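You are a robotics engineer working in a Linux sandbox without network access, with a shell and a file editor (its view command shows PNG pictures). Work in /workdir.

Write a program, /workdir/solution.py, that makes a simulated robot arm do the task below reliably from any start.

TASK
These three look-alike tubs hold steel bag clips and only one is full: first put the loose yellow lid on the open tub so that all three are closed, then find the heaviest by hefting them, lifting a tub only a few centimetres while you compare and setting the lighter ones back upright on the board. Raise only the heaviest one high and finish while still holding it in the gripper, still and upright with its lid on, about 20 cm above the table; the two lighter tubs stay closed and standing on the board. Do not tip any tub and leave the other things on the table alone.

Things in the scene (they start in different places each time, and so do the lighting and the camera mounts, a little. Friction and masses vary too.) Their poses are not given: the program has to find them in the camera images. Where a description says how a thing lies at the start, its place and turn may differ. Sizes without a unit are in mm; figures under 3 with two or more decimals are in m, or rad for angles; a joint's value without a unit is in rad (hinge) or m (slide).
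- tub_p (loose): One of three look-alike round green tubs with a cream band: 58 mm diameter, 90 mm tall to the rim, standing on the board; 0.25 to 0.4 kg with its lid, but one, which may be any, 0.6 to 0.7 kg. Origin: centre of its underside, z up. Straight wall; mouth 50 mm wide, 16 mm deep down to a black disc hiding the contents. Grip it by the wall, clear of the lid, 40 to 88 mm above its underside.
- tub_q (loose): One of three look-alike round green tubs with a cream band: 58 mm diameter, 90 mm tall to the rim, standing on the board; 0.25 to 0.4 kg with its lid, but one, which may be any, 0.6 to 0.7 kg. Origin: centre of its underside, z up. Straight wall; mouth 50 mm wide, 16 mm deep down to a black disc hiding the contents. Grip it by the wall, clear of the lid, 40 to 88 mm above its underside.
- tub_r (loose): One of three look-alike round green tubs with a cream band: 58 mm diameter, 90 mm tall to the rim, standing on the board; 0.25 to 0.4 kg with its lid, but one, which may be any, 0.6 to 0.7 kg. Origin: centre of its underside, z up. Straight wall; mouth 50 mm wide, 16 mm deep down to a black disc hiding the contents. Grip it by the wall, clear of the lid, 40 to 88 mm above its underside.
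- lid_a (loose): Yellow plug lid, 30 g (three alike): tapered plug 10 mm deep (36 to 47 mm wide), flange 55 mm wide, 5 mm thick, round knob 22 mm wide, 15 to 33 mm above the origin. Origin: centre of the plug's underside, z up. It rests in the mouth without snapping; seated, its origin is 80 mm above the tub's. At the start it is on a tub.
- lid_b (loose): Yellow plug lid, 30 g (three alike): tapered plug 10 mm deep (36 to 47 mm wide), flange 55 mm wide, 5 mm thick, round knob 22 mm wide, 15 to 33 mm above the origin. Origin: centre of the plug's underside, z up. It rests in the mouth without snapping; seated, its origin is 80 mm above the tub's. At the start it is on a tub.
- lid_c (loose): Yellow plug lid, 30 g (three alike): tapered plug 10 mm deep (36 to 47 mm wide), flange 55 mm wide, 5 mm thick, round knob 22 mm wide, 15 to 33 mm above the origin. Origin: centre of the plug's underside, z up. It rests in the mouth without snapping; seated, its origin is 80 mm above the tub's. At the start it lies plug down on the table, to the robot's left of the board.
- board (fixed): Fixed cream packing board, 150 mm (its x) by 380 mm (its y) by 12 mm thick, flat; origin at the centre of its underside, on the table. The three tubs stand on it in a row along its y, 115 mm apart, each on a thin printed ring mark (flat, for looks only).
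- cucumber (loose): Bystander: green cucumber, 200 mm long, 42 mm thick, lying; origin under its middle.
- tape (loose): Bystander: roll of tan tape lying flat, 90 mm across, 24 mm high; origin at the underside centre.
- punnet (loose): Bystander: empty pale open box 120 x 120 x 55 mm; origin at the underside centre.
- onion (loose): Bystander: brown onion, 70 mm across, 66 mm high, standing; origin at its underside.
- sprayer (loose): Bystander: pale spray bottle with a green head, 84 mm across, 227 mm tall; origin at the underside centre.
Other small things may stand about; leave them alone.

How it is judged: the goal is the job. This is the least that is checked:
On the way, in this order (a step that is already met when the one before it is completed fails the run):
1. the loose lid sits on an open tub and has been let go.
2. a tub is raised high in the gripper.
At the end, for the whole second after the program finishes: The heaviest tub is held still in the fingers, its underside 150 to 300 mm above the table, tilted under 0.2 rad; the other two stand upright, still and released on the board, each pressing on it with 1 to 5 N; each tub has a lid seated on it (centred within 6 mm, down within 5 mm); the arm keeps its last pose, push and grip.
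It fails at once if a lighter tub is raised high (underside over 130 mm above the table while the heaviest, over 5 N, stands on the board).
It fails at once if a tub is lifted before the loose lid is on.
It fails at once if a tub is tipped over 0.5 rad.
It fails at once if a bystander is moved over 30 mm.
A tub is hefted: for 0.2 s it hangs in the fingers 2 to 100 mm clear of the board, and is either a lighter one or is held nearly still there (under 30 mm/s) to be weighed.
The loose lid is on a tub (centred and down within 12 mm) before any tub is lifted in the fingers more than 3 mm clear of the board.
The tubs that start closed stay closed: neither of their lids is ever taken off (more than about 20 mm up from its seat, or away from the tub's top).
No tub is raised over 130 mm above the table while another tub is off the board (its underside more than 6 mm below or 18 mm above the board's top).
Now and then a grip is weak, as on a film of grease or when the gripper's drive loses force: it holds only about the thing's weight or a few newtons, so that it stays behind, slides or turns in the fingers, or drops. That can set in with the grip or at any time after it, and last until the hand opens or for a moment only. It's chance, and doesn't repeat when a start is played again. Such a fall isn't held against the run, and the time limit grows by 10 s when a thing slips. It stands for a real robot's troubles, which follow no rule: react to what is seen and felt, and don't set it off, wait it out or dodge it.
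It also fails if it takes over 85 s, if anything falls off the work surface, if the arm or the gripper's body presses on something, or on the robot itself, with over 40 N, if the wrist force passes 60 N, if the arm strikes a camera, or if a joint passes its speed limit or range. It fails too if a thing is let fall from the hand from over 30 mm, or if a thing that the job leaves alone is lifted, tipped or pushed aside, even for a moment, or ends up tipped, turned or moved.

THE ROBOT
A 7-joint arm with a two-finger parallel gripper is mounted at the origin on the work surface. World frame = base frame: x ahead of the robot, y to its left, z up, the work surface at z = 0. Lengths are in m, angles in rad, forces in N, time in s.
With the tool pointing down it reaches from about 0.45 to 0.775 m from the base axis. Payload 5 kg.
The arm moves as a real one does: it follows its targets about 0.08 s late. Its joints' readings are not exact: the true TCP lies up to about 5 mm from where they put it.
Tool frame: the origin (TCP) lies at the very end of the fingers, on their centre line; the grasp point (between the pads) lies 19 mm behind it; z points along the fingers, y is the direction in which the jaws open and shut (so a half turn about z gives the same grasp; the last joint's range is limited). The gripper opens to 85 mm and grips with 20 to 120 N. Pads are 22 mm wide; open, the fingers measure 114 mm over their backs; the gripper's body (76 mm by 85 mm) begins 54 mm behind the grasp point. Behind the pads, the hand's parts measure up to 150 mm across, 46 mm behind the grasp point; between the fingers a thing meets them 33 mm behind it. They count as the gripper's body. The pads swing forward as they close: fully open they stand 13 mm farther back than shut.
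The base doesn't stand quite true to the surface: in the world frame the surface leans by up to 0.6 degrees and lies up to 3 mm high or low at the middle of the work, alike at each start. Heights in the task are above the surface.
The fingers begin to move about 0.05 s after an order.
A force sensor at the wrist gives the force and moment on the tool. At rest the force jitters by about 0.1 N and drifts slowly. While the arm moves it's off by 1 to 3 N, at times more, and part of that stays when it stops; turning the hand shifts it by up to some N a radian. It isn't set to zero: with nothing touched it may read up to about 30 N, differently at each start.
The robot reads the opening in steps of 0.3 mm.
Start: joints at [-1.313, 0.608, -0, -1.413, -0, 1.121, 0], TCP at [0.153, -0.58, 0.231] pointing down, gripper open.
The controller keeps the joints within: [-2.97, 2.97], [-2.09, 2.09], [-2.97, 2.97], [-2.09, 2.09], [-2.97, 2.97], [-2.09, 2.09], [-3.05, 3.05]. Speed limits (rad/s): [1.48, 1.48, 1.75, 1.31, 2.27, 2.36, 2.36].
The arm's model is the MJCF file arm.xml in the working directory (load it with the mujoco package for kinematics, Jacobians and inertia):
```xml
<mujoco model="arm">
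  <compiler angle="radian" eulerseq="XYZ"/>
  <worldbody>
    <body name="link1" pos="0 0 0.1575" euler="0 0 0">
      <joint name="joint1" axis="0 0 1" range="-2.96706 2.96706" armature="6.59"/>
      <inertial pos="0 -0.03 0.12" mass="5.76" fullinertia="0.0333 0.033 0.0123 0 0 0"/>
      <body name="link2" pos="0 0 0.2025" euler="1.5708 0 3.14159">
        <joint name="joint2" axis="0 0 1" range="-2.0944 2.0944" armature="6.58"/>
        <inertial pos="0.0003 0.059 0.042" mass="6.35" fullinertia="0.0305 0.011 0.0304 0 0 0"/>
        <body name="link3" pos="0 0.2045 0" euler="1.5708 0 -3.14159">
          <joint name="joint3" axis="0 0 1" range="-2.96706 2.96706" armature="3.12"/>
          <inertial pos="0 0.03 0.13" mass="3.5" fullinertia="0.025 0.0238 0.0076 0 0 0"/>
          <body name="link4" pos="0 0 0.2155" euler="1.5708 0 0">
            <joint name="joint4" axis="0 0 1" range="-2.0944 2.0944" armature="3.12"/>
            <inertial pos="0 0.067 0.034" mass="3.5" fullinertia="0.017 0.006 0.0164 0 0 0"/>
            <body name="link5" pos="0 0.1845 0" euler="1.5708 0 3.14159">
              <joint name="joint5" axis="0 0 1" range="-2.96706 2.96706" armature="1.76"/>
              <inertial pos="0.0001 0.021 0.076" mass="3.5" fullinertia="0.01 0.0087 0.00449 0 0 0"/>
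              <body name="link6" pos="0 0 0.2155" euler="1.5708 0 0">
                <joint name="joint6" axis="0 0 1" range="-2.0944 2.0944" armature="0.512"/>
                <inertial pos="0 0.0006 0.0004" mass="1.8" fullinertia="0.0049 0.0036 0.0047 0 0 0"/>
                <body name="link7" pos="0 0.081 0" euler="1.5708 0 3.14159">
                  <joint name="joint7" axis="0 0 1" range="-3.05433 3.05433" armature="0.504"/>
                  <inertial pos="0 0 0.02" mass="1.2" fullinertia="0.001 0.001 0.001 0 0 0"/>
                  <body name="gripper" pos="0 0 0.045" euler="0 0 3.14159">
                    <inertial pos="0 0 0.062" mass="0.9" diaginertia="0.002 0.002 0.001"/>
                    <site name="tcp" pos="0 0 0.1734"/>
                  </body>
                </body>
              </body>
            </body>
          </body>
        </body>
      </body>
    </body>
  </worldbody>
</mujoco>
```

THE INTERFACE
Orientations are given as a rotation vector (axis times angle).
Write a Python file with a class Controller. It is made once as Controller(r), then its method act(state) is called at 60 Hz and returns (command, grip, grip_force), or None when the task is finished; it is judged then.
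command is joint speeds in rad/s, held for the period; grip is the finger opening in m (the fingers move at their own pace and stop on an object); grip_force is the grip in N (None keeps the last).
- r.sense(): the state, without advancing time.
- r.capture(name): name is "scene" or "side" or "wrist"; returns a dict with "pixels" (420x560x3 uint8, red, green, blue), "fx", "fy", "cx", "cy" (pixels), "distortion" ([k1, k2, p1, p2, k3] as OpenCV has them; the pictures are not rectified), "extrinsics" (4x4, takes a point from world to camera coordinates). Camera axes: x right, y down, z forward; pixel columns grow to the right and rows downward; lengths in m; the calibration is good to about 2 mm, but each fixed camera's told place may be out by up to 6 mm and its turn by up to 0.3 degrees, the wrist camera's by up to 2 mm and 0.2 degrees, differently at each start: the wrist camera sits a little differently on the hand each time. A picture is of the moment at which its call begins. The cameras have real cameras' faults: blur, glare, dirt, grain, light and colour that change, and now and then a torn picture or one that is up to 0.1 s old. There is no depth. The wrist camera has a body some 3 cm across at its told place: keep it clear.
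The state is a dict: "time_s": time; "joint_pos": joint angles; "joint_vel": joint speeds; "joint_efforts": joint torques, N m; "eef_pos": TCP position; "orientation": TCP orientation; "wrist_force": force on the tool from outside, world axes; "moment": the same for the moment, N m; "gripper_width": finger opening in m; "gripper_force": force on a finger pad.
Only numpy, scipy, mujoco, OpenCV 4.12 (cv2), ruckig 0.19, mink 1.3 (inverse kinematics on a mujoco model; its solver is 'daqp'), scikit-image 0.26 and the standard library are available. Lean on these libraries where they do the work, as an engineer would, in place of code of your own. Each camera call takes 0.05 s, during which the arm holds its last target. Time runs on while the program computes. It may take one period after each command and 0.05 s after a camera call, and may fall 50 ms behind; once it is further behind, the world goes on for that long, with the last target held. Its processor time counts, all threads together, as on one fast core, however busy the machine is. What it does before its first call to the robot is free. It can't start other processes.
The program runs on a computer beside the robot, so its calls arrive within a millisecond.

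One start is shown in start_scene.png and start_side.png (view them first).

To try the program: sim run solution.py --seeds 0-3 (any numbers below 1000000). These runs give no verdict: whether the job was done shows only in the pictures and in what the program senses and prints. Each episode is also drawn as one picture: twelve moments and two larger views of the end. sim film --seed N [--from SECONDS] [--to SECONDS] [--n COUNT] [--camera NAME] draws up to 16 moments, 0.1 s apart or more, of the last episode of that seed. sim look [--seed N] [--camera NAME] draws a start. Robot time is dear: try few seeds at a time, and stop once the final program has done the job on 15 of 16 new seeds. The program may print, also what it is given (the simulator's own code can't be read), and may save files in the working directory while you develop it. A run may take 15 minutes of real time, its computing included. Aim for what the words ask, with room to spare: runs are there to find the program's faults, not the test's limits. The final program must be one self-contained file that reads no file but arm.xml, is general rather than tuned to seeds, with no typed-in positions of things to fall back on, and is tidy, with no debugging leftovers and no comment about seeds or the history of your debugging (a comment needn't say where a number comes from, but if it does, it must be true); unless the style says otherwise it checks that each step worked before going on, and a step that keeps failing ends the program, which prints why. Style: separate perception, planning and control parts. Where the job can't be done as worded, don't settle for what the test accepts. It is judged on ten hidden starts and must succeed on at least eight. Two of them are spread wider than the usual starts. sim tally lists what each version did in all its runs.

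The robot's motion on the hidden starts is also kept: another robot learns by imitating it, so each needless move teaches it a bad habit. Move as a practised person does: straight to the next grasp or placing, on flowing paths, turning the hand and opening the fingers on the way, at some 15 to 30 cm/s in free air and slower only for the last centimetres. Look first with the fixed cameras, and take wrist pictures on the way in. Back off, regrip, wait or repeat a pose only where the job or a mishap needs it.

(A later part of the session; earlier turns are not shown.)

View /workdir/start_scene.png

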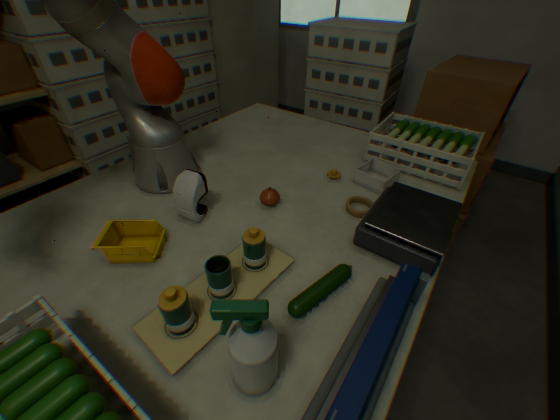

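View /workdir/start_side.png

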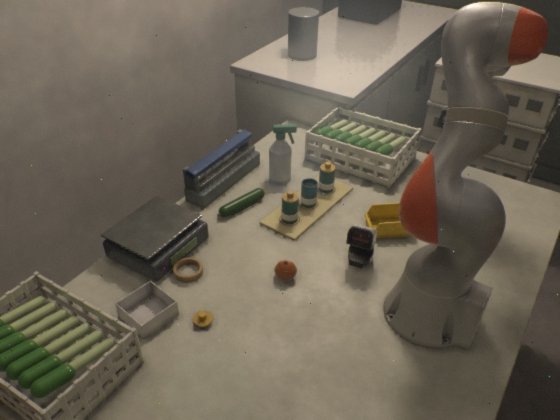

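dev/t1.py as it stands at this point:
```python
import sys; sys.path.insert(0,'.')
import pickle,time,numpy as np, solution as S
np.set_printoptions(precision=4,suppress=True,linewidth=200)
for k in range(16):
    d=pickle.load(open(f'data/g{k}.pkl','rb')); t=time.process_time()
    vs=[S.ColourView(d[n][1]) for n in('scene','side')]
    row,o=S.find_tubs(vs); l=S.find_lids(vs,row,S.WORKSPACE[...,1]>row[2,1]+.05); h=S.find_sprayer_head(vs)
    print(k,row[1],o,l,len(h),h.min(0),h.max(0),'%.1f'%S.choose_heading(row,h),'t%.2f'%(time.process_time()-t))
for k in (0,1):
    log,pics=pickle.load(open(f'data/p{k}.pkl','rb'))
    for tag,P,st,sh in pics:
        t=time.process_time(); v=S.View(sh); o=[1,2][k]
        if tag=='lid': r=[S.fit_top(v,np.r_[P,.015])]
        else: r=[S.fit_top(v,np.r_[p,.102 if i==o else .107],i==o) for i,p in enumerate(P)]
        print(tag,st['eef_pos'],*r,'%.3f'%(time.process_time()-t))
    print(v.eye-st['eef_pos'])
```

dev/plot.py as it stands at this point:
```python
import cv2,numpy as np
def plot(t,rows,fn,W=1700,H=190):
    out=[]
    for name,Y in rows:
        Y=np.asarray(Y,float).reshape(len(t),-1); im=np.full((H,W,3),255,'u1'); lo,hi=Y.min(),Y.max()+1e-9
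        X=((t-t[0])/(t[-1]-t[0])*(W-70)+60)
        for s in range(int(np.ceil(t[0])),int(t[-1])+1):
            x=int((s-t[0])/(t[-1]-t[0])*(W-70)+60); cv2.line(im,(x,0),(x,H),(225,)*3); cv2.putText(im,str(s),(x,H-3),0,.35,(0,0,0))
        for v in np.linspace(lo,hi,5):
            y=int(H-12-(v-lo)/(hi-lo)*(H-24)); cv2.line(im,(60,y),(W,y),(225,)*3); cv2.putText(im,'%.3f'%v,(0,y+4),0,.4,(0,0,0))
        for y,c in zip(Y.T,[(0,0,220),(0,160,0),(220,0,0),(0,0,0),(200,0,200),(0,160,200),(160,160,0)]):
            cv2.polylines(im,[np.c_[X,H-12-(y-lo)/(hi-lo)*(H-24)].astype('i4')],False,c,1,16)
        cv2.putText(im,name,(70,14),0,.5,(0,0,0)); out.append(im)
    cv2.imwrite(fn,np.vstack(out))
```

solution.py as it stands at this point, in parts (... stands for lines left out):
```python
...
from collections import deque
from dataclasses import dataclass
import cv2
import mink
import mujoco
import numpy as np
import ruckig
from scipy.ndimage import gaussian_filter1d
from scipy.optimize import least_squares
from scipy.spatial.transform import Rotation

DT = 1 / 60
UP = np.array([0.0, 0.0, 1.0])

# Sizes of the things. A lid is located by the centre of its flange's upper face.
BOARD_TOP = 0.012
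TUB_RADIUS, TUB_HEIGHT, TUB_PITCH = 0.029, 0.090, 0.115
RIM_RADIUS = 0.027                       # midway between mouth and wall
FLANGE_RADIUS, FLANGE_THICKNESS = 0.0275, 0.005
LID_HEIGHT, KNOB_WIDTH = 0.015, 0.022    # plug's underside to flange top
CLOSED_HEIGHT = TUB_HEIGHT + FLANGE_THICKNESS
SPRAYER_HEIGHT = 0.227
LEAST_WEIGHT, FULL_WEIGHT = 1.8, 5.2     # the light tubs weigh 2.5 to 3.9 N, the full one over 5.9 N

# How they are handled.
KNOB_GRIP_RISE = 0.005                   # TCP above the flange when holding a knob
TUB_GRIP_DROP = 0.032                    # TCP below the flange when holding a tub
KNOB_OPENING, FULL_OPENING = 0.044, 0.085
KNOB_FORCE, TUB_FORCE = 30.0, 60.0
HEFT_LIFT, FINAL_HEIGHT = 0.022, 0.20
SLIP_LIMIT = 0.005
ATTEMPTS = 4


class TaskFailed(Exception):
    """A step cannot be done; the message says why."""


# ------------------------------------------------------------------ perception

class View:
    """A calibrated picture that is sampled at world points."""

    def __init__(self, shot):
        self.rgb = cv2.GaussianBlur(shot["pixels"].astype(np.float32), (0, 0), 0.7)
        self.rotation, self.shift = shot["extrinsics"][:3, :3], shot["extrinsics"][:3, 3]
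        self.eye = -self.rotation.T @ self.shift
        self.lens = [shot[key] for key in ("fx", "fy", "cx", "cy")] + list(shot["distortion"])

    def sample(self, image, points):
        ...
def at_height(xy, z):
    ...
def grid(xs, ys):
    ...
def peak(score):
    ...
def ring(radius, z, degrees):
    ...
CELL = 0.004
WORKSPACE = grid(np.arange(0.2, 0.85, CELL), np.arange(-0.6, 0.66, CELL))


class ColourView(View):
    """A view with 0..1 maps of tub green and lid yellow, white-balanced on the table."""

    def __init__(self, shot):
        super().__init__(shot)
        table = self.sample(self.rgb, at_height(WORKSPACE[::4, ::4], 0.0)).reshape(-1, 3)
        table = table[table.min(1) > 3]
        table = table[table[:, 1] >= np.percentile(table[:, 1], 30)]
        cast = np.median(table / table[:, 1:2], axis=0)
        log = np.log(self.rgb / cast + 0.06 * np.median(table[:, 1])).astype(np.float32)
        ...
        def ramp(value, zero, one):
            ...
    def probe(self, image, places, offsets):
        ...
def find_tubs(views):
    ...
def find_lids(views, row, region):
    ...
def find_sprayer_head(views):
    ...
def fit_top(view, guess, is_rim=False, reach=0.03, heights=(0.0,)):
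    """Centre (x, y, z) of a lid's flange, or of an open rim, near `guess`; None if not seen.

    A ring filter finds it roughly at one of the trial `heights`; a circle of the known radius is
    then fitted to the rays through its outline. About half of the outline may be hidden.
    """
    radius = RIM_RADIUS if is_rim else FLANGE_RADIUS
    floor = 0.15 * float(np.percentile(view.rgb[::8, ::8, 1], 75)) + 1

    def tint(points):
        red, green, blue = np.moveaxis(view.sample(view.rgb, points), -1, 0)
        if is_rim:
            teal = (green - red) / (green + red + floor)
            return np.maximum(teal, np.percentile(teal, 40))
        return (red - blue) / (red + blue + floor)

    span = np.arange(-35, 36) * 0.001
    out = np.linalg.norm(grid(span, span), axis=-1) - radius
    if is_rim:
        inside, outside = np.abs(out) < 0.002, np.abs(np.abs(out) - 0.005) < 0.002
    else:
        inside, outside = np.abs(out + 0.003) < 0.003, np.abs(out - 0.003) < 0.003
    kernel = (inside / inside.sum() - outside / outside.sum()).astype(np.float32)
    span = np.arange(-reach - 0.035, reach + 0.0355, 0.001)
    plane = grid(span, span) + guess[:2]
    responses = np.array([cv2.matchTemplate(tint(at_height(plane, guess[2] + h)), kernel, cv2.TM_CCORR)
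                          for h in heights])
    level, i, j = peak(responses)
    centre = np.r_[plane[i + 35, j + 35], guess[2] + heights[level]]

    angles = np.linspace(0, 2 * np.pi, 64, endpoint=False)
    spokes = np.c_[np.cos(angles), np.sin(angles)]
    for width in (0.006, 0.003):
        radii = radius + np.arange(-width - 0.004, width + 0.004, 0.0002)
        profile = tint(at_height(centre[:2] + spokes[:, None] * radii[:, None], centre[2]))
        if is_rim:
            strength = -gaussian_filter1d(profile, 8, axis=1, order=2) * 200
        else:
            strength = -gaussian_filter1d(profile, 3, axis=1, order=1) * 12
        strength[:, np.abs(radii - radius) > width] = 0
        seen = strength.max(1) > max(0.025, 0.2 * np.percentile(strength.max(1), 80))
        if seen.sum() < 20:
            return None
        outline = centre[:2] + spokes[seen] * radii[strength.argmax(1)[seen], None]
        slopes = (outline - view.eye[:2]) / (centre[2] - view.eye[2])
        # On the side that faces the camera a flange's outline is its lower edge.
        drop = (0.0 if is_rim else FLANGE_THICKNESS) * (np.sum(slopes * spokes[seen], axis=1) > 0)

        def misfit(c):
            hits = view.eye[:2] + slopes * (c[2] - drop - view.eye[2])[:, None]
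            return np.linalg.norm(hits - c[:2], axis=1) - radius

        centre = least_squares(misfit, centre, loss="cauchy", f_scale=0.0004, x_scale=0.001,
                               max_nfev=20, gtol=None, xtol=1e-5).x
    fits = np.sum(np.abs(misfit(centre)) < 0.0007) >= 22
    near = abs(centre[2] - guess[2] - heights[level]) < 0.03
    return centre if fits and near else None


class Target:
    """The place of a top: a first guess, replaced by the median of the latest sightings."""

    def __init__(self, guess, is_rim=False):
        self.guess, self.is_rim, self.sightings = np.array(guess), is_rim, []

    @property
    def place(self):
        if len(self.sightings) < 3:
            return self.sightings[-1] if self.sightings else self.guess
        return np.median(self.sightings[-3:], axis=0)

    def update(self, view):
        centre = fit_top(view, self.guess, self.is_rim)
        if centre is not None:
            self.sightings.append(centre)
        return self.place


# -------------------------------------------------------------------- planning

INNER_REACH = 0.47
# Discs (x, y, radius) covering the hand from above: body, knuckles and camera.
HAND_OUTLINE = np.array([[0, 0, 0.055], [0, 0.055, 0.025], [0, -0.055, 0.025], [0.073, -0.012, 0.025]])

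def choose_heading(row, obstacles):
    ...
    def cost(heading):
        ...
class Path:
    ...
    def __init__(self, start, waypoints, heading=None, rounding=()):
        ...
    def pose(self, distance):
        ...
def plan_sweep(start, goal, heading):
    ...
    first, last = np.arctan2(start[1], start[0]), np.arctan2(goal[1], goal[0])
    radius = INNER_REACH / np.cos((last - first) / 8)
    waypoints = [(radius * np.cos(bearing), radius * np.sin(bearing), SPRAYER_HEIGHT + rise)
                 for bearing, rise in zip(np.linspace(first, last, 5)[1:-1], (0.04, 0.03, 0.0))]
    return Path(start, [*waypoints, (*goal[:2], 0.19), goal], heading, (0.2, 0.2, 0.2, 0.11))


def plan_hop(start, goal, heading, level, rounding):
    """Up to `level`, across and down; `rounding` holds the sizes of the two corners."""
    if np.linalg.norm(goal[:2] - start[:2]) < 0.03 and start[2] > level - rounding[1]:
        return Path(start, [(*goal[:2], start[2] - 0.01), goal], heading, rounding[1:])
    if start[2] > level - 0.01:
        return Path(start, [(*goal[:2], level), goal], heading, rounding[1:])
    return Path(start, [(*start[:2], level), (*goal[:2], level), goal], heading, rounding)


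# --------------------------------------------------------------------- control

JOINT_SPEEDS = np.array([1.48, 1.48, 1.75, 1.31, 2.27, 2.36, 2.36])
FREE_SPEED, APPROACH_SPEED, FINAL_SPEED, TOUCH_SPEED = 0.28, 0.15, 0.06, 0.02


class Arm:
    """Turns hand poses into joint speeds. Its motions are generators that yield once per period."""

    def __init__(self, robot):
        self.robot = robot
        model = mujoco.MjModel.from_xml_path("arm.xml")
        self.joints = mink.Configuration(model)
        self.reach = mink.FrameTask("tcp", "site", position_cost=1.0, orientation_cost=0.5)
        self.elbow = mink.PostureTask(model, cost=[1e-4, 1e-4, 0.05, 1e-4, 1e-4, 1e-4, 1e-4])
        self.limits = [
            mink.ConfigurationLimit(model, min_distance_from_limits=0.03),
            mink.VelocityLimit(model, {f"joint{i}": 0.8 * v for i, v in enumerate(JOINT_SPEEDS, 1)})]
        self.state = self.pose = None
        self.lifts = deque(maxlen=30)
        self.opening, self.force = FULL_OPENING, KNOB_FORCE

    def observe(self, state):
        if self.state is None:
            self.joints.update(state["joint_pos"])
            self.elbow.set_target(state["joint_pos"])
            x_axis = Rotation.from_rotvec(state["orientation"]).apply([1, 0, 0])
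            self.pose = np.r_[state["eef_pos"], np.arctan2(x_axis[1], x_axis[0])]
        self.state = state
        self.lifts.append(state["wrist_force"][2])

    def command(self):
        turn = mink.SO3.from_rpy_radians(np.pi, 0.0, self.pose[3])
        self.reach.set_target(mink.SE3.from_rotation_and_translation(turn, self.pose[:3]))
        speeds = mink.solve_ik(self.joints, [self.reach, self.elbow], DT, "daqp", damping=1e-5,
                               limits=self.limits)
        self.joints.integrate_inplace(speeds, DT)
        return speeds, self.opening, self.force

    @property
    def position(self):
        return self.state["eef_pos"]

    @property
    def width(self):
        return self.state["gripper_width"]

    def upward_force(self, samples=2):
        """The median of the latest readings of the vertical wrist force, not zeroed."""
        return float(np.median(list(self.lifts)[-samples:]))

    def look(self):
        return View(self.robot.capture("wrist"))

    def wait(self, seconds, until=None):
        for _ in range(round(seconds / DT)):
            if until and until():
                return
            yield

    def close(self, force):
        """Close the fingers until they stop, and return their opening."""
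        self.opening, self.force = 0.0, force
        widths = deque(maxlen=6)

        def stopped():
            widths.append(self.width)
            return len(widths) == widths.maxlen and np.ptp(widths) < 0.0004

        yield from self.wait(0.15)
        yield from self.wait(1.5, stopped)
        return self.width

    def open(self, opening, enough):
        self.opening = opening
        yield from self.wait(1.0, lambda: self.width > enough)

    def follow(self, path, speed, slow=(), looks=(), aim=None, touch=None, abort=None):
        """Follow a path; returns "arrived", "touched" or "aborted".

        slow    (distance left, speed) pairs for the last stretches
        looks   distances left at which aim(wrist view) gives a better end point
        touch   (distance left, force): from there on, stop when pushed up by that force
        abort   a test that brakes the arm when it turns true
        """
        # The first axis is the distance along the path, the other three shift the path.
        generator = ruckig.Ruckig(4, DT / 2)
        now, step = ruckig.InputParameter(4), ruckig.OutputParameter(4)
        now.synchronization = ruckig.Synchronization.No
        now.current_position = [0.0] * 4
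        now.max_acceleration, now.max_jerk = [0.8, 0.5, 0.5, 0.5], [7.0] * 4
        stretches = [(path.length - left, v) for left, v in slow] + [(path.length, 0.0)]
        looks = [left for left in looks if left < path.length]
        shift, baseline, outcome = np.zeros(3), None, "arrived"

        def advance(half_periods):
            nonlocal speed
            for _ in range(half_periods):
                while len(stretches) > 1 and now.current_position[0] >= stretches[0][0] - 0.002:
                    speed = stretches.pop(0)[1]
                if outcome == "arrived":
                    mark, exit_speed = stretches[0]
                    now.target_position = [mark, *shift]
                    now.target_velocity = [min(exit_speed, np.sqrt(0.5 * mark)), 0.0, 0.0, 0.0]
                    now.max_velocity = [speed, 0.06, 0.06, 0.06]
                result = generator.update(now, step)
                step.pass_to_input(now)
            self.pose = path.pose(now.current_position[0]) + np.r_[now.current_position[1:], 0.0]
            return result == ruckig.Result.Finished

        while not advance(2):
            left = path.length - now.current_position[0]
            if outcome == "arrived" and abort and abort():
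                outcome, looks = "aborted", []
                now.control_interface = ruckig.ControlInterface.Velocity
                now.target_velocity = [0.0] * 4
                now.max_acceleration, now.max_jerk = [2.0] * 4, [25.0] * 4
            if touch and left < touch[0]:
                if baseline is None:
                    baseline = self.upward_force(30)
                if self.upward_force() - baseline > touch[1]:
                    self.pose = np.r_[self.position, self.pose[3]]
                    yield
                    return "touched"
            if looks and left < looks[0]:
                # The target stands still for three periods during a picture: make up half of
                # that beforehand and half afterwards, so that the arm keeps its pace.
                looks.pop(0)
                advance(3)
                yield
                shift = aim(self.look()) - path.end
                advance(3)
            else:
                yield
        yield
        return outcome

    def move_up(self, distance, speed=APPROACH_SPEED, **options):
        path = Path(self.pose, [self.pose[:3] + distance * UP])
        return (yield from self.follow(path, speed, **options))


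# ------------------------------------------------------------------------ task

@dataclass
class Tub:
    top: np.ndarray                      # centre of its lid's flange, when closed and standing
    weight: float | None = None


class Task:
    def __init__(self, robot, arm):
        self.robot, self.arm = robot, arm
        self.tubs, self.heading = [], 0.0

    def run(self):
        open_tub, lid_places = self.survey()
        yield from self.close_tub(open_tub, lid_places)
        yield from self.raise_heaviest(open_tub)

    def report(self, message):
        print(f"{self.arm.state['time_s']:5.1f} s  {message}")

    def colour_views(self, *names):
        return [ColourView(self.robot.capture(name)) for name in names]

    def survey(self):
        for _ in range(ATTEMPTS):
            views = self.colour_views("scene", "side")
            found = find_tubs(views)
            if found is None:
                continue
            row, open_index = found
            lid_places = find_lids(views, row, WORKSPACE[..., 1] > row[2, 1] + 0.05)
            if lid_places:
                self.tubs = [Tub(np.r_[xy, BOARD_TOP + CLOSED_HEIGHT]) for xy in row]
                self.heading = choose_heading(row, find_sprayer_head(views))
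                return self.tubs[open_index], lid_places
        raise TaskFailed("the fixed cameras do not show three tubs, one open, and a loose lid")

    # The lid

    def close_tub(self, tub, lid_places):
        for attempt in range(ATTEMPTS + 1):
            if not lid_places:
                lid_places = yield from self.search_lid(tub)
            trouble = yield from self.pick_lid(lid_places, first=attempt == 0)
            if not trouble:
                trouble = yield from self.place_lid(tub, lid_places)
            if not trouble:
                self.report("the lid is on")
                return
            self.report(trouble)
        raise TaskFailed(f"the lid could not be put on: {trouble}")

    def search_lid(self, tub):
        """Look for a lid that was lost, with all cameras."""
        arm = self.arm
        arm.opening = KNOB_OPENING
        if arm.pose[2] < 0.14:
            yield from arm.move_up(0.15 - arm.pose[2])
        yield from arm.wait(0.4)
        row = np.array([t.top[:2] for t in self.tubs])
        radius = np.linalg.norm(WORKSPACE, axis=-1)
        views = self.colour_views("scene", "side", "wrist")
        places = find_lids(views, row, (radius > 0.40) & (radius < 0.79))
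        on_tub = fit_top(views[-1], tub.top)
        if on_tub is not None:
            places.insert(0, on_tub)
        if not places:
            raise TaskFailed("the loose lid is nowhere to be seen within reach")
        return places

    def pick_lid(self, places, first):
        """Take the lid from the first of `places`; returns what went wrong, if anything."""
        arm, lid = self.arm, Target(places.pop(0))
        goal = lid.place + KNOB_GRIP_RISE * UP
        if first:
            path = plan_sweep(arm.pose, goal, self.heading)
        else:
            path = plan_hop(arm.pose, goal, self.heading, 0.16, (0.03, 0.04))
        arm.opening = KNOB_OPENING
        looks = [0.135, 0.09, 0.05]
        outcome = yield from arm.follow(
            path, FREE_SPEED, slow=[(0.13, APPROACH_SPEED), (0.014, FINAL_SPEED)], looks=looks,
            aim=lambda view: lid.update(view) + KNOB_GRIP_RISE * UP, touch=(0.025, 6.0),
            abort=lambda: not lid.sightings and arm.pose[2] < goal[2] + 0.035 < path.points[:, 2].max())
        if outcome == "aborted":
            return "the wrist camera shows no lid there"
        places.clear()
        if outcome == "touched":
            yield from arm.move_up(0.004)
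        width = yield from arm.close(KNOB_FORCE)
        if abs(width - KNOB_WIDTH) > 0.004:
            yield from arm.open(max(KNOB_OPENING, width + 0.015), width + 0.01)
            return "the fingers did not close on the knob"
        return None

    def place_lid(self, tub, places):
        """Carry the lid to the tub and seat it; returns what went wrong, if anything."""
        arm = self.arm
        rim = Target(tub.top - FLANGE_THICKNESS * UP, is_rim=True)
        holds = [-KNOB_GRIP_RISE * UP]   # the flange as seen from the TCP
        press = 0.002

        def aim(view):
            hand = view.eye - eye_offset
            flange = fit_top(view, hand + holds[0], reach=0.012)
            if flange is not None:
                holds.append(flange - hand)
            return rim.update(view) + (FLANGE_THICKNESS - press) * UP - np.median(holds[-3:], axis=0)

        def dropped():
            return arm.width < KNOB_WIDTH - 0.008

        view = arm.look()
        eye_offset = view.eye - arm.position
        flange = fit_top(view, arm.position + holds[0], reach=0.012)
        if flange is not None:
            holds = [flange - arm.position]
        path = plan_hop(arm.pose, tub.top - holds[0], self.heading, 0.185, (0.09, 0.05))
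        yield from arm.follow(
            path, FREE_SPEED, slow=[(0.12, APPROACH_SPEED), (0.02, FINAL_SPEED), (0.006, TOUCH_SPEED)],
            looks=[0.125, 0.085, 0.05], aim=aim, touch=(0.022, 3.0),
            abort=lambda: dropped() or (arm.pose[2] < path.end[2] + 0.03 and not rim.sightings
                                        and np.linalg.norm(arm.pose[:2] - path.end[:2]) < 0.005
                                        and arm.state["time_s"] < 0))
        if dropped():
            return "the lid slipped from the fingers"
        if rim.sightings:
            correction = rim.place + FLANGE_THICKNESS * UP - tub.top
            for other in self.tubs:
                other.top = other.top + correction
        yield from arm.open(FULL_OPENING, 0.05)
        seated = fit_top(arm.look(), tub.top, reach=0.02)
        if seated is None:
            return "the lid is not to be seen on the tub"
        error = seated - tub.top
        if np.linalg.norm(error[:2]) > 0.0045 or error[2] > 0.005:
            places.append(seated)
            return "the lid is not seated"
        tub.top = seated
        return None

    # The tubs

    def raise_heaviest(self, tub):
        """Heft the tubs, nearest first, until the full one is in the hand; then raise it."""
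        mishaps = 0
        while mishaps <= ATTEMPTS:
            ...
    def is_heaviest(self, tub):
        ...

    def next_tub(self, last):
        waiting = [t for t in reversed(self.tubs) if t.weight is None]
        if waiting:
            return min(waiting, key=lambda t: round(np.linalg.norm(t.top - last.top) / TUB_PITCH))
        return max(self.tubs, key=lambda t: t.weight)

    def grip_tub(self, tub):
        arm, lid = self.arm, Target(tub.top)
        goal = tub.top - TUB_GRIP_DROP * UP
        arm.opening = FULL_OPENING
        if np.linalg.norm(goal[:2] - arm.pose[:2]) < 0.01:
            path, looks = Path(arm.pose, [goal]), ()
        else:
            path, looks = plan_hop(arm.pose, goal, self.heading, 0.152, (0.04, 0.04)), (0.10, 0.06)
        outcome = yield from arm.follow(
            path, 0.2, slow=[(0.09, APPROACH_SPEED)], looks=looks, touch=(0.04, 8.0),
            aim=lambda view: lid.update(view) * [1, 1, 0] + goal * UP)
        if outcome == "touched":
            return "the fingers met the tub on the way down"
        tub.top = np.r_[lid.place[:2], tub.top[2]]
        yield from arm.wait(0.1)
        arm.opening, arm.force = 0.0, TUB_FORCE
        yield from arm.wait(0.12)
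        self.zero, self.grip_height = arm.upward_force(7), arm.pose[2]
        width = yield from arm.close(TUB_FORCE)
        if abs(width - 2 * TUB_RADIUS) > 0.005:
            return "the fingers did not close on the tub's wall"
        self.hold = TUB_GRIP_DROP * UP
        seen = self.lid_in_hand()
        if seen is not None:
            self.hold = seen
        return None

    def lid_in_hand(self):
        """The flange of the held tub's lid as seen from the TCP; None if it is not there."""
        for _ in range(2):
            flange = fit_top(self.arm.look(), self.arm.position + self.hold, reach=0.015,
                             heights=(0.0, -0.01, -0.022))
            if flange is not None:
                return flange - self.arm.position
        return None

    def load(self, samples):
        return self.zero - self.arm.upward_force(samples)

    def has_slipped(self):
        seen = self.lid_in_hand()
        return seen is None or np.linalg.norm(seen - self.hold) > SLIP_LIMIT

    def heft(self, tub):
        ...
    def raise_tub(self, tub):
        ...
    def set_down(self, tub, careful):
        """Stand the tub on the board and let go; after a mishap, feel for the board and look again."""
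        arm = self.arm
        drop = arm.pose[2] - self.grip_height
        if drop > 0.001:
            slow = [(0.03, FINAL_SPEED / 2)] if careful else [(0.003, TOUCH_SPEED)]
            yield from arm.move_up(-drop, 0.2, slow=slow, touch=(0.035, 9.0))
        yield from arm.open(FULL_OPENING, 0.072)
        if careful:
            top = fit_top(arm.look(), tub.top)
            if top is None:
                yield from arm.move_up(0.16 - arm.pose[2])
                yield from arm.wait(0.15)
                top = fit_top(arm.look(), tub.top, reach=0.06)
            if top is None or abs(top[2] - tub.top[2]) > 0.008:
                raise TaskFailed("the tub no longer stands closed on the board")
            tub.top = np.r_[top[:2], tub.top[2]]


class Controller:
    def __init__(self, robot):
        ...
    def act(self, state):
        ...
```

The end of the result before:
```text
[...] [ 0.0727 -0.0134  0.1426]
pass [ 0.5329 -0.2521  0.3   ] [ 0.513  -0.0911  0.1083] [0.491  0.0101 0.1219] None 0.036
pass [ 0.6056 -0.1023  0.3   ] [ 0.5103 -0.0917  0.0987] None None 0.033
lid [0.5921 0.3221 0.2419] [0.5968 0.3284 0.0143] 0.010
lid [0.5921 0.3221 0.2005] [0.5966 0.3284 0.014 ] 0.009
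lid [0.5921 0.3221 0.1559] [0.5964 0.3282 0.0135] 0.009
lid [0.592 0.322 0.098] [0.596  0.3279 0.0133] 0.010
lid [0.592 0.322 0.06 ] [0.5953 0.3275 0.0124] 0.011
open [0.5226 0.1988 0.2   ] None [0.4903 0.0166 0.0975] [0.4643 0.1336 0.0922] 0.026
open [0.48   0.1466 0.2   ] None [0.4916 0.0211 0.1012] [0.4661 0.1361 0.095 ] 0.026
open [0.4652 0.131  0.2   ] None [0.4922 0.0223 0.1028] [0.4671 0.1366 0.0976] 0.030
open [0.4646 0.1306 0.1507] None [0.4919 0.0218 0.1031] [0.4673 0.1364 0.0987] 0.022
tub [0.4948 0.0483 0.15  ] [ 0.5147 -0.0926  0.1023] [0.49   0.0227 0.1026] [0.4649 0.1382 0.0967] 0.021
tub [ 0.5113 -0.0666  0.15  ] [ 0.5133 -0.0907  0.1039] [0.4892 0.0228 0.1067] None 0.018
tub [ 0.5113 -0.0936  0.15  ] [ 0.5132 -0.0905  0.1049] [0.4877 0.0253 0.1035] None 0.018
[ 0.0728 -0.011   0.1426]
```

```bash
cd /workdir; cat > dev/ed.py <<'E'
s=open('solution.py').read()
def rep(a,b):
    global s
    assert s.count(a)==1,a
    s=s.replace(a,b)
def between(a,b,new):
    global s
    i=s.index(a); j=s.index(b,i); s=s[:i]+new+s[j:]
rep("RIM_RADIUS = 0.027                       # midway between mouth and wall\n","MOUTH_RADIUS = 0.025\n")
rep("radius = RIM_RADIUS if is_rim else FLANGE_RADIUS","radius = (MOUTH_RADIUS + TUB_RADIUS) / 2 if is_rim else FLANGE_RADIUS")
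between("    for width in (0.006, 0.003):","        centre = least_squares",'''    # On the side towards the camera the clear edge is the mouth's, or the flange's lower one.
    facing = spokes @ (view.eye[:2] - centre[:2]) > 0
    if is_rim:
        radii, signs, drops = np.where(facing, MOUTH_RADIUS, TUB_RADIUS), 2 * facing - 1, 0 * angles
    else:
        radii, signs, drops = 0 * angles + radius, 0 * angles - 1, FLANGE_THICKNESS * facing
    for width in (0.006, 0.003):
        steps = np.arange(-width - 0.002, width + 0.002, 0.0002)
        points = centre[:2] + spokes[:, None] * (radii[:, None] + steps)[..., None]
        strength = 12 * signs[:, None] * gaussian_filter1d(
            tint(at_height(points, centre[2])), 3, axis=1, order=1)
        strength[:, np.abs(steps) > width] = 0
        seen = strength.max(1) > max(0.02, 0.2 * np.percentile(strength.max(1), 80))
        if seen.sum() < 20:
            return None
        outline = points[seen, strength.argmax(1)[seen]]
        slopes = (outline - view.eye[:2]) / (centre[2] - view.eye[2])

        def misfit(c):
            hits = view.eye[:2] + slopes * (c[2] - drops[seen] - view.eye[2])[:, None]
            return np.linalg.norm(hits - c[:2], axis=1) - radii[seen]

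''')
rep('''    def update(self, view):
        centre = fit_top(view, self.guess, self.is_rim)
        if centre is not None:
            self.sightings.append(centre)
        return self.place
''','''    def aim(self, view, offset):
        """Take in a picture; returns the place plus `offset`, or None while it is still unseen."""
        centre = fit_top(view, self.guess, self.is_rim)
        if centre is not None:
            self.sightings.append(centre)
        return self.place + offset if self.sightings else None
''')
between("def plan_hop(","# ------------------------------------------------------------------",'''def is_above(pose, goal):
    return np.linalg.norm(goal[:2] - pose[:2]) < 0.04


def plan_hop(start, goal, heading, level, rounding):
    """Up to `level`, across and down; `rounding` holds the sizes of the two corners."""
    if is_above(start, goal):
        return Path(start, [(*goal[:2], 0.7 * start[2] + 0.3 * goal[2]), goal], heading, (0.02,))
    if start[2] > level - 0.01:
        return Path(start, [(*goal[:2], level), goal], heading, rounding[1:])
    return Path(start, [(*start[:2], level), (*goal[:2], level), goal], heading, rounding)


''')
rep('''"arrived", "touched" or "aborted".''','''"arrived", "touched", "unseen" or "aborted".''')
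rep('''gives a better end point
''','''gives a better end point; the arm brakes
                if the last of them gives None
''')
rep("looks = [left for left in looks if left < path.length]","looks = [left for left in looks[:-1] if left < path.length] + list(looks[-1:])")
rep('''                outcome, looks = "aborted", []
                now.control''','''                outcome, looks = "aborted", []
            if outcome != "arrived":
                now.control''')
rep('''                shift = aim(self.look()) - path.end
''','''                goal = aim(self.look())
                if goal is not None:
                    shift = goal - path.end
                elif not looks:
                    outcome = "unseen"
                    yield
                    continue
''')
rep('''        return (yield from self.follow(path, speed, **options))
''','''        return (yield from self.follow(path, speed, **options))

    def rise_to(self, height):
        if height > self.pose[2] + 0.005:
            yield from self.move_up(height - self.pose[2])
''')
rep('''        return View(self.robot.capture("wrist"))
''','''        """A wrist view, with the TCP's position at that moment as its `hand`."""
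        hand = self.robot.sense()["eef_pos"]
        return View(self.robot.capture("wrist"), hand)
''')
rep('''    def __init__(self, shot):
        self.rgb''','''    def __init__(self, shot, hand=None):
        self.hand = hand
        self.rgb''')
rep('''class Target:''','''def fit_held_lid(view, expected, heights=(0.0,)):
    """A lid's place relative to the TCP, near the `expected` one; None if it is not there."""
    flange = fit_top(view, view.hand + expected, reach=0.014, heights=heights)
    return None if flange is None else flange - view.hand


class Target:''')
between("    def close_tub(","    # The tubs",'''    def close_tub(self, tub, places):
        """Fetch the lid from the likeliest of `places` and seat it on the tub."""
        holding, lid = False, None
        for _ in range(ATTEMPTS + 1):
            trouble = None
            if not holding:
                places = places or (yield from self.search_lid(tub, lid.place))
                first, lid = lid is None, Target(places.pop(0))
                trouble = yield from self.pick_lid(lid, first)
                if lid.sightings:
                    places = []
            trouble = trouble or (yield from self.place_lid(tub))
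            if not trouble:
                self.report("the lid is on")
                return
            self.report(trouble)
            holding = self.holds_knob()
        raise TaskFailed(f"the lid could not be put on: {trouble}")

    def holds_knob(self):
        return self.arm.opening < KNOB_WIDTH and abs(self.arm.width - KNOB_WIDTH) < 0.005

    def search_lid(self, tub, last_place):
        """Likely places of a lost lid: where it lay or on the tub, else wherever a camera shows it."""
        arm = self.arm
        arm.opening = KNOB_OPENING
        yield from arm.wait(0.4)
        view = arm.look()
        for guess in (tub.top, last_place):
            place = fit_top(view, guess)
            if place is not None:
                return [place]
        yield from arm.rise_to(0.18)
        row = np.array([t.top[:2] for t in self.tubs])
        radius = np.linalg.norm(WORKSPACE, axis=-1)
        views = self.colour_views("scene", "side", "wrist")
        places = find_lids(views, row, (radius > 0.40) & (radius < 0.79))
        if not places:
            raise TaskFailed("the loose lid is nowhere to be seen within reach")
        return places

    def pick_lid(self, lid, first):
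        """Grip the lid by its knob. Like the other steps it returns what went wrong, if anything."""
        arm, offset = self.arm, KNOB_GRIP_RISE * UP
        goal = lid.place + offset
        arm.opening = KNOB_OPENING
        if first:
            path = plan_sweep(arm.pose, goal, self.heading)
        else:
            if is_above(arm.pose, goal):
                yield from arm.rise_to(goal[2] + 0.04)
            path = plan_hop(arm.pose, goal, self.heading, 0.17, (0.03, 0.03))
        outcome = yield from arm.follow(
            path, FREE_SPEED if first else 0.2, slow=[(0.13, APPROACH_SPEED), (0.012, FINAL_SPEED)],
            looks=(0.13, 0.088, 0.048), aim=lambda view: lid.aim(view, offset), touch=(0.02, 6.0))
        if outcome == "unseen":
            return "the wrist camera shows no lid there"
        if outcome == "touched":
            yield from arm.move_up(0.004)
        width = yield from arm.close(KNOB_FORCE)
        if not self.holds_knob():
            yield from arm.open(max(KNOB_OPENING, width + 0.015), width + 0.01)
            return "the fingers did not close on the knob"
        return None

    def place_lid(self, tub):
        """Carry the lid over, lower it until the rim pushes back, let go and check its seat."""
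        arm = self.arm
        rim = Target(tub.top - FLANGE_THICKNESS * UP, is_rim=True)
        hold, overtravel = -KNOB_GRIP_RISE * UP, 0.003

        def aim(view):
            nonlocal hold
            seen = fit_held_lid(view, hold)
            hold = hold if seen is None else seen
            return rim.aim(view, (FLANGE_THICKNESS - overtravel) * UP - hold)

        if is_above(arm.pose, tub.top):
            yield from arm.rise_to(0.2)
        path = plan_hop(arm.pose, tub.top - hold, self.heading, 0.185, (0.09, 0.05))
        outcome = yield from arm.follow(
            path, FREE_SPEED, slow=[(0.125, APPROACH_SPEED), (0.02, FINAL_SPEED), (0.007, TOUCH_SPEED)],
            looks=(0.125, 0.085, 0.048), aim=aim, touch=(0.02, 3.0),
            abort=lambda: arm.width < KNOB_WIDTH - 0.006)
        if rim.sightings:
            correction = rim.place + FLANGE_THICKNESS * UP - tub.top
            for other in self.tubs:
                other.top = other.top + correction
        if outcome == "aborted":
            return "the lid slipped from the fingers"
        if outcome == "unseen":
            return "the wrist camera shows no open tub there"
        yield from arm.open(FULL_OPENING, 0.045)
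        seated = fit_top(arm.look(), tub.top, reach=0.02)
        if seated is None or np.linalg.norm((seated - tub.top) / (0.005, 0.005, 0.01)) > 1:
            return "the lid is not seated"
        correction = seated - tub.top
        for other in self.tubs:
            other.top = other.top + correction
        return None

''')
between("    def grip_tub(","    def load(",'''    def grip_tub(self, tub):
        """Close on the tub's wall, zeroing the wrist force just before the pads touch."""
        arm, lid = self.arm, Target(tub.top)
        goal = tub.top - TUB_GRIP_DROP * UP
        arm.opening = FULL_OPENING

        def aim(view):
            lid.aim(view, 0.0)
            return np.r_[lid.place[:2], goal[2]]

        outcome = yield from arm.follow(
            plan_hop(arm.pose, goal, self.heading, 0.152, (0.04, 0.04)), 0.2,
            slow=[(0.10, APPROACH_SPEED)], looks=() if is_above(arm.pose, goal) else (0.10, 0.06),
            aim=aim, touch=(0.04, 8.0))
        if outcome == "touched":
            return "the fingers met the tub on the way down"
        tub.top = np.r_[lid.place[:2], tub.top[2]]
        yield from arm.wait(0.08)
        arm.opening, arm.force = 0.0, TUB_FORCE
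        yield from arm.wait(0.12)
        self.zero, self.grip_height = arm.upward_force(7), arm.pose[2]
        width = yield from arm.close(TUB_FORCE)
        if abs(width - 2 * TUB_RADIUS) > 0.005:
            return "the fingers did not close on the tub's wall"
        self.hold = TUB_GRIP_DROP * UP
        self.hold = self.held_lid()
        return "the gripped tub's lid is not to be seen" if self.hold is None else None

    def held_lid(self):
        for _ in range(2):
            seen = fit_held_lid(self.arm.look(), self.hold, heights=(0.0, -0.01))
            if seen is not None:
                return seen
        return None

''')
rep("seen = self.lid_in_hand()","seen = self.held_lid()")
rep("        self.tubs, self.heading = [], 0.0\n","""        self.tubs, self.heading = [], 0.0
        # Of the present grip on a tub: the force's zero, the TCP's height, the lid seen from the TCP.
        self.zero = self.grip_height = self.hold = None
""")
between("        drop = arm.pose[2] - self.grip_height","        yield from arm.open(FULL_OPENING, 0.072)",'''        if arm.opening < FULL_OPENING and arm.width > KNOB_WIDTH - 0.005:
            drop = arm.pose[2] - self.grip_height
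            slow = [(0.06, FINAL_SPEED), (0.025, 0.03)] if careful else [(0.003, TOUCH_SPEED)]
            if drop > 0.001:
                yield from arm.move_up(-drop, 0.2, slow=slow, touch=(0.06, 10.0))
''')
rep("yield from arm.move_up(0.16 - arm.pose[2])","yield from arm.rise_to(0.16)")
open('solution.py','w').write(s)
E
python dev/ed.py; python dev/t1.py | tail -30
cat > dev/mk.sh <<'E'
cat solution.py dev/hook.py > dev/logged.py
E
cat > dev/hook.py <<'E'

import pickle,os
_fit=fit_top; LOG=[];FITS=[];PICS=[]
def fit_top(view,guess,is_rim=False,**k):
    r=_fit(view,guess,is_rim,**k); FITS.append((len(PICS)-1,np.array(guess),is_rim,k,r,view.hand)); return r
class _R:
    def __init__(s,r): s.r=r
    def sense(s): return s.r.sense()
    def capture(s,n):
        t=s.r.sense()['time_s']; c=s.r.capture(n); PICS.append((t,n,c)); return c
_C=Controller
class Controller(_C):
    def __init__(s,r): super().__init__(_R(r))
    def act(s,st):
        c=super().act(st)
        LOG.append(dict(st,pose=s.arm.pose.copy(),opening=s.arm.opening))
        if c is None:
            k=len([f for f in os.listdir('data') if f.startswith('r')])
            pickle.dump((LOG,FITS,PICS),open('data/r%d.pkl'%k,'wb')); print('log',k)
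        return c
E
cat > dev/show.py <<'E'
import pickle,sys,numpy as np,cv2
from plot import plot
np.set_printoptions(precision=1,suppress=True,linewidth=200)
for k in sys.argv[1:]:
    log,fits,pics=pickle.load(open(f'data/r{k}.pkl','rb'))
    g=lambda n:np.array([l[n] for l in log]); t=g('time_s')
    F=g('wrist_force');F=F-F[0]; P=g('eef_pos')
    plot(t,[('F',F),('Fz',F[:,2]),('z',P[:,2]),('speed',np.linalg.norm(np.gradient(P,t,axis=0),axis=1)),('w',g('gripper_width')),('gf',g('gripper_force'))],'dev/l.png')
    print('run',k)
    for i,gs,rim,kw,r,h in fits:
        print('%5.2f'%pics[i][0],i,'rim' if rim else 'held' if kw.get('reach')==.014 else 'lid',None if r is None else (r*1e3 if kw.get('reach')!=.014 else (r-h)*1e3),None if r is None else (r-gs)*1e3)
    ims=[cv2.putText(p[2]['pixels'].copy(),'%d %.1f'%(i,p[0]),(5,30),0,1,(255,0,0),2) for i,p in enumerate(pics)][2:]
    ims+=[0*ims[0]]*(-len(ims)%5)
    cv2.imwrite('dev/o.png',cv2.resize(np.vstack([np.hstack(ims[i:i+5]) for i in range(0,len(ims),5)]),None,fx=.65,fy=.65,interpolation=3)[...,::-1])
E
sh dev/mk.sh; sim run dev/logged.py --seeds 0; python dev/show.py 0
```

View /workdir/dev/l.png

View /workdir/dev/o.png

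```text
pass [ 0.521  -0.1809  0.3   ] [ 0.5349 -0.2549  0.1064] None [ 0.5785 -0.0264  0.1019] 0.038
pass [ 0.5569 -0.0028  0.3   ] [ 0.5349 -0.2602  0.0985] None [ 0.5814 -0.0291  0.1033] 0.030
lid [0.4001 0.4061 0.2418] [0.4081 0.4029 0.0156] 0.008
lid [0.4001 0.4061 0.2005] [0.4081 0.4028 0.0151] 0.011
lid [0.4001 0.4061 0.1559] [0.4079 0.4024 0.0135] 0.008
lid [0.4   0.406 0.098] [0.4077 0.4021 0.0125] 0.012
lid [0.4   0.406 0.06 ] [0.4073 0.4017 0.0116] 0.010
open [0.56   0.0929 0.2   ] None [ 0.5552 -0.1615  0.085 ] [ 0.5805 -0.0324  0.1005] 0.030
open [ 0.5602 -0.0842  0.2   ] [ 0.532  -0.2618  0.0987] [ 0.5521 -0.1482  0.0837] [ 0.5791 -0.0314  0.1042] 0.036
open [ 0.5484 -0.1405  0.2   ] [ 0.5327 -0.2592  0.1031] [ 0.5534 -0.144   0.0915] [ 0.5785 -0.03    0.106 ] 0.022
open [ 0.5479 -0.142   0.1507] [ 0.5321 -0.2601  0.1035] [ 0.5543 -0.1444  0.0964] [ 0.5782 -0.0298  0.1066] 0.026
tub [ 0.5604 -0.0994  0.15  ] [ 0.5315 -0.2626  0.1019] [ 0.5537 -0.1463  0.0943] [ 0.5786 -0.0303  0.1057] 0.025
tub [ 0.5714 -0.0432  0.15  ] None [ 0.5543 -0.1484  0.0947] [ 0.5792 -0.0313  0.1055] 0.018
tub [ 0.5731 -0.0303  0.15  ] None [ 0.5549 -0.1485  0.095 ] [ 0.5791 -0.0313  0.1048] 0.019
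[ 0.0727 -0.0134  0.1426]
pass [ 0.5329 -0.2521  0.3   ] [ 0.5131 -0.0911  0.1083] [0.4911 0.0098 0.1223] None 0.027
pass [ 0.6056 -0.1023  0.3   ] [ 0.5104 -0.0917  0.0989] None None 0.023
lid [0.5921 0.3221 0.2419] [0.5968 0.3284 0.0143] 0.008
lid [0.5921 0.3221 0.2005] [0.5967 0.3284 0.0143] 0.007
lid [0.5921 0.3221 0.1559] [0.5964 0.3282 0.0136] 0.007
lid [0.592 0.322 0.098] [0.596  0.3279 0.0133] 0.007
lid [0.592 0.322 0.06 ] [0.5952 0.3275 0.0122] 0.008
open [0.5226 0.1988 0.2   ] None [0.4902 0.0165 0.0974] [0.463  0.1331 0.0909] 0.018
open [0.48   0.1466 0.2   ] None [0.4916 0.0211 0.1012] [0.465  0.1361 0.0924] 0.018
open [0.4652 0.131  0.2   ] None [0.4922 0.0223 0.1027] [0.466  0.1368 0.0942] 0.022
open [0.4646 0.1306 0.1507] None [0.4919 0.0218 0.103 ] [0.4662 0.1366 0.0961] 0.017
tub [0.4948 0.0483 0.15  ] [ 0.5147 -0.0926  0.1023] [0.4901 0.0227 0.1028] [0.4629 0.14   0.094 ] 0.021
tub [ 0.5113 -0.0666  0.15  ] [ 0.5132 -0.0906  0.1039] [0.4889 0.023  0.1061] None 0.019
tub [ 0.5113 -0.0936  0.15  ] [ 0.5132 -0.0905  0.1047] [0.4877 0.0255 0.1034] None 0.017
[ 0.0728 -0.011   0.1426]
seed 0: ran (18.8 s, 0.23 s of it while the program computed)
  peaks (forces smoothed over 0.04 s; joint_speed as a share of its limit): {'wrist_N': 23.41, 'joint_speed': 0.4}
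  printed:
      9.8 s  the lid is on
     11.8 s  tub 2 weighs 3.23 N
     15.9 s  tub 3 weighs 6.45 N
     17.4 s  holding the heaviest tub
    log 0
seed 0 drawn, picture: /workdir/pics/film_19_0.png
1 run
run 0
 4.55 2 lid [407.3 403.1  13.4] [ 3.3 -0.9 -1.6]
 4.83 3 lid [407.5 402.8  13.5] [ 3.5 -1.2 -1.5]
 5.10 4 lid [406.6 402.7  11.7] [ 2.6 -1.3 -3.3]
 8.53 5 held [-1.9 -0.2 -8.3] [-1.9 -0.2 -3.3]
 8.53 5 rim [ 556.3 -147.4   94.1] [ 8.3 -7.4 -7.9]
 8.80 6 held [-1.3 -0.4 -7.4] [ 0.6 -0.2  0.9]
 8.80 6 rim [ 554.1 -147.2   91.4] [  6.1  -7.2 -10.6]
 9.03 7 held [-1.1 -0.2 -7.3] [0.2 0.2 0.1]
 9.03 7 rim [ 553.1 -146.1   92.7] [ 5.1 -6.1 -9.3]
 9.83 8 lid [ 554.7 -146.1  105.6] [0.7 1.1 7.9]
10.88 9 held [ 0.  -0.5 32.3] [ 0.  -0.5  0.3]
11.80 10 held [ 0.1 -0.4 32.2] [ 0.   0.  -0.1]
13.78 11 lid [579.  -31.5 105.9] [0.2 2.2 0.2]
14.05 12 lid [579.2 -32.1 105.6] [ 0.4  1.6 -0. ]
15.03 13 held [-0.6 -0.2 31.9] [-0.6 -0.2 -0.1]
15.95 14 held [-0.6 -0.1 31.7] [ 0.   0.  -0.2]
17.45 15 held [-0.7 -0.1 31.6] [-0.1  0.  -0.2]
```

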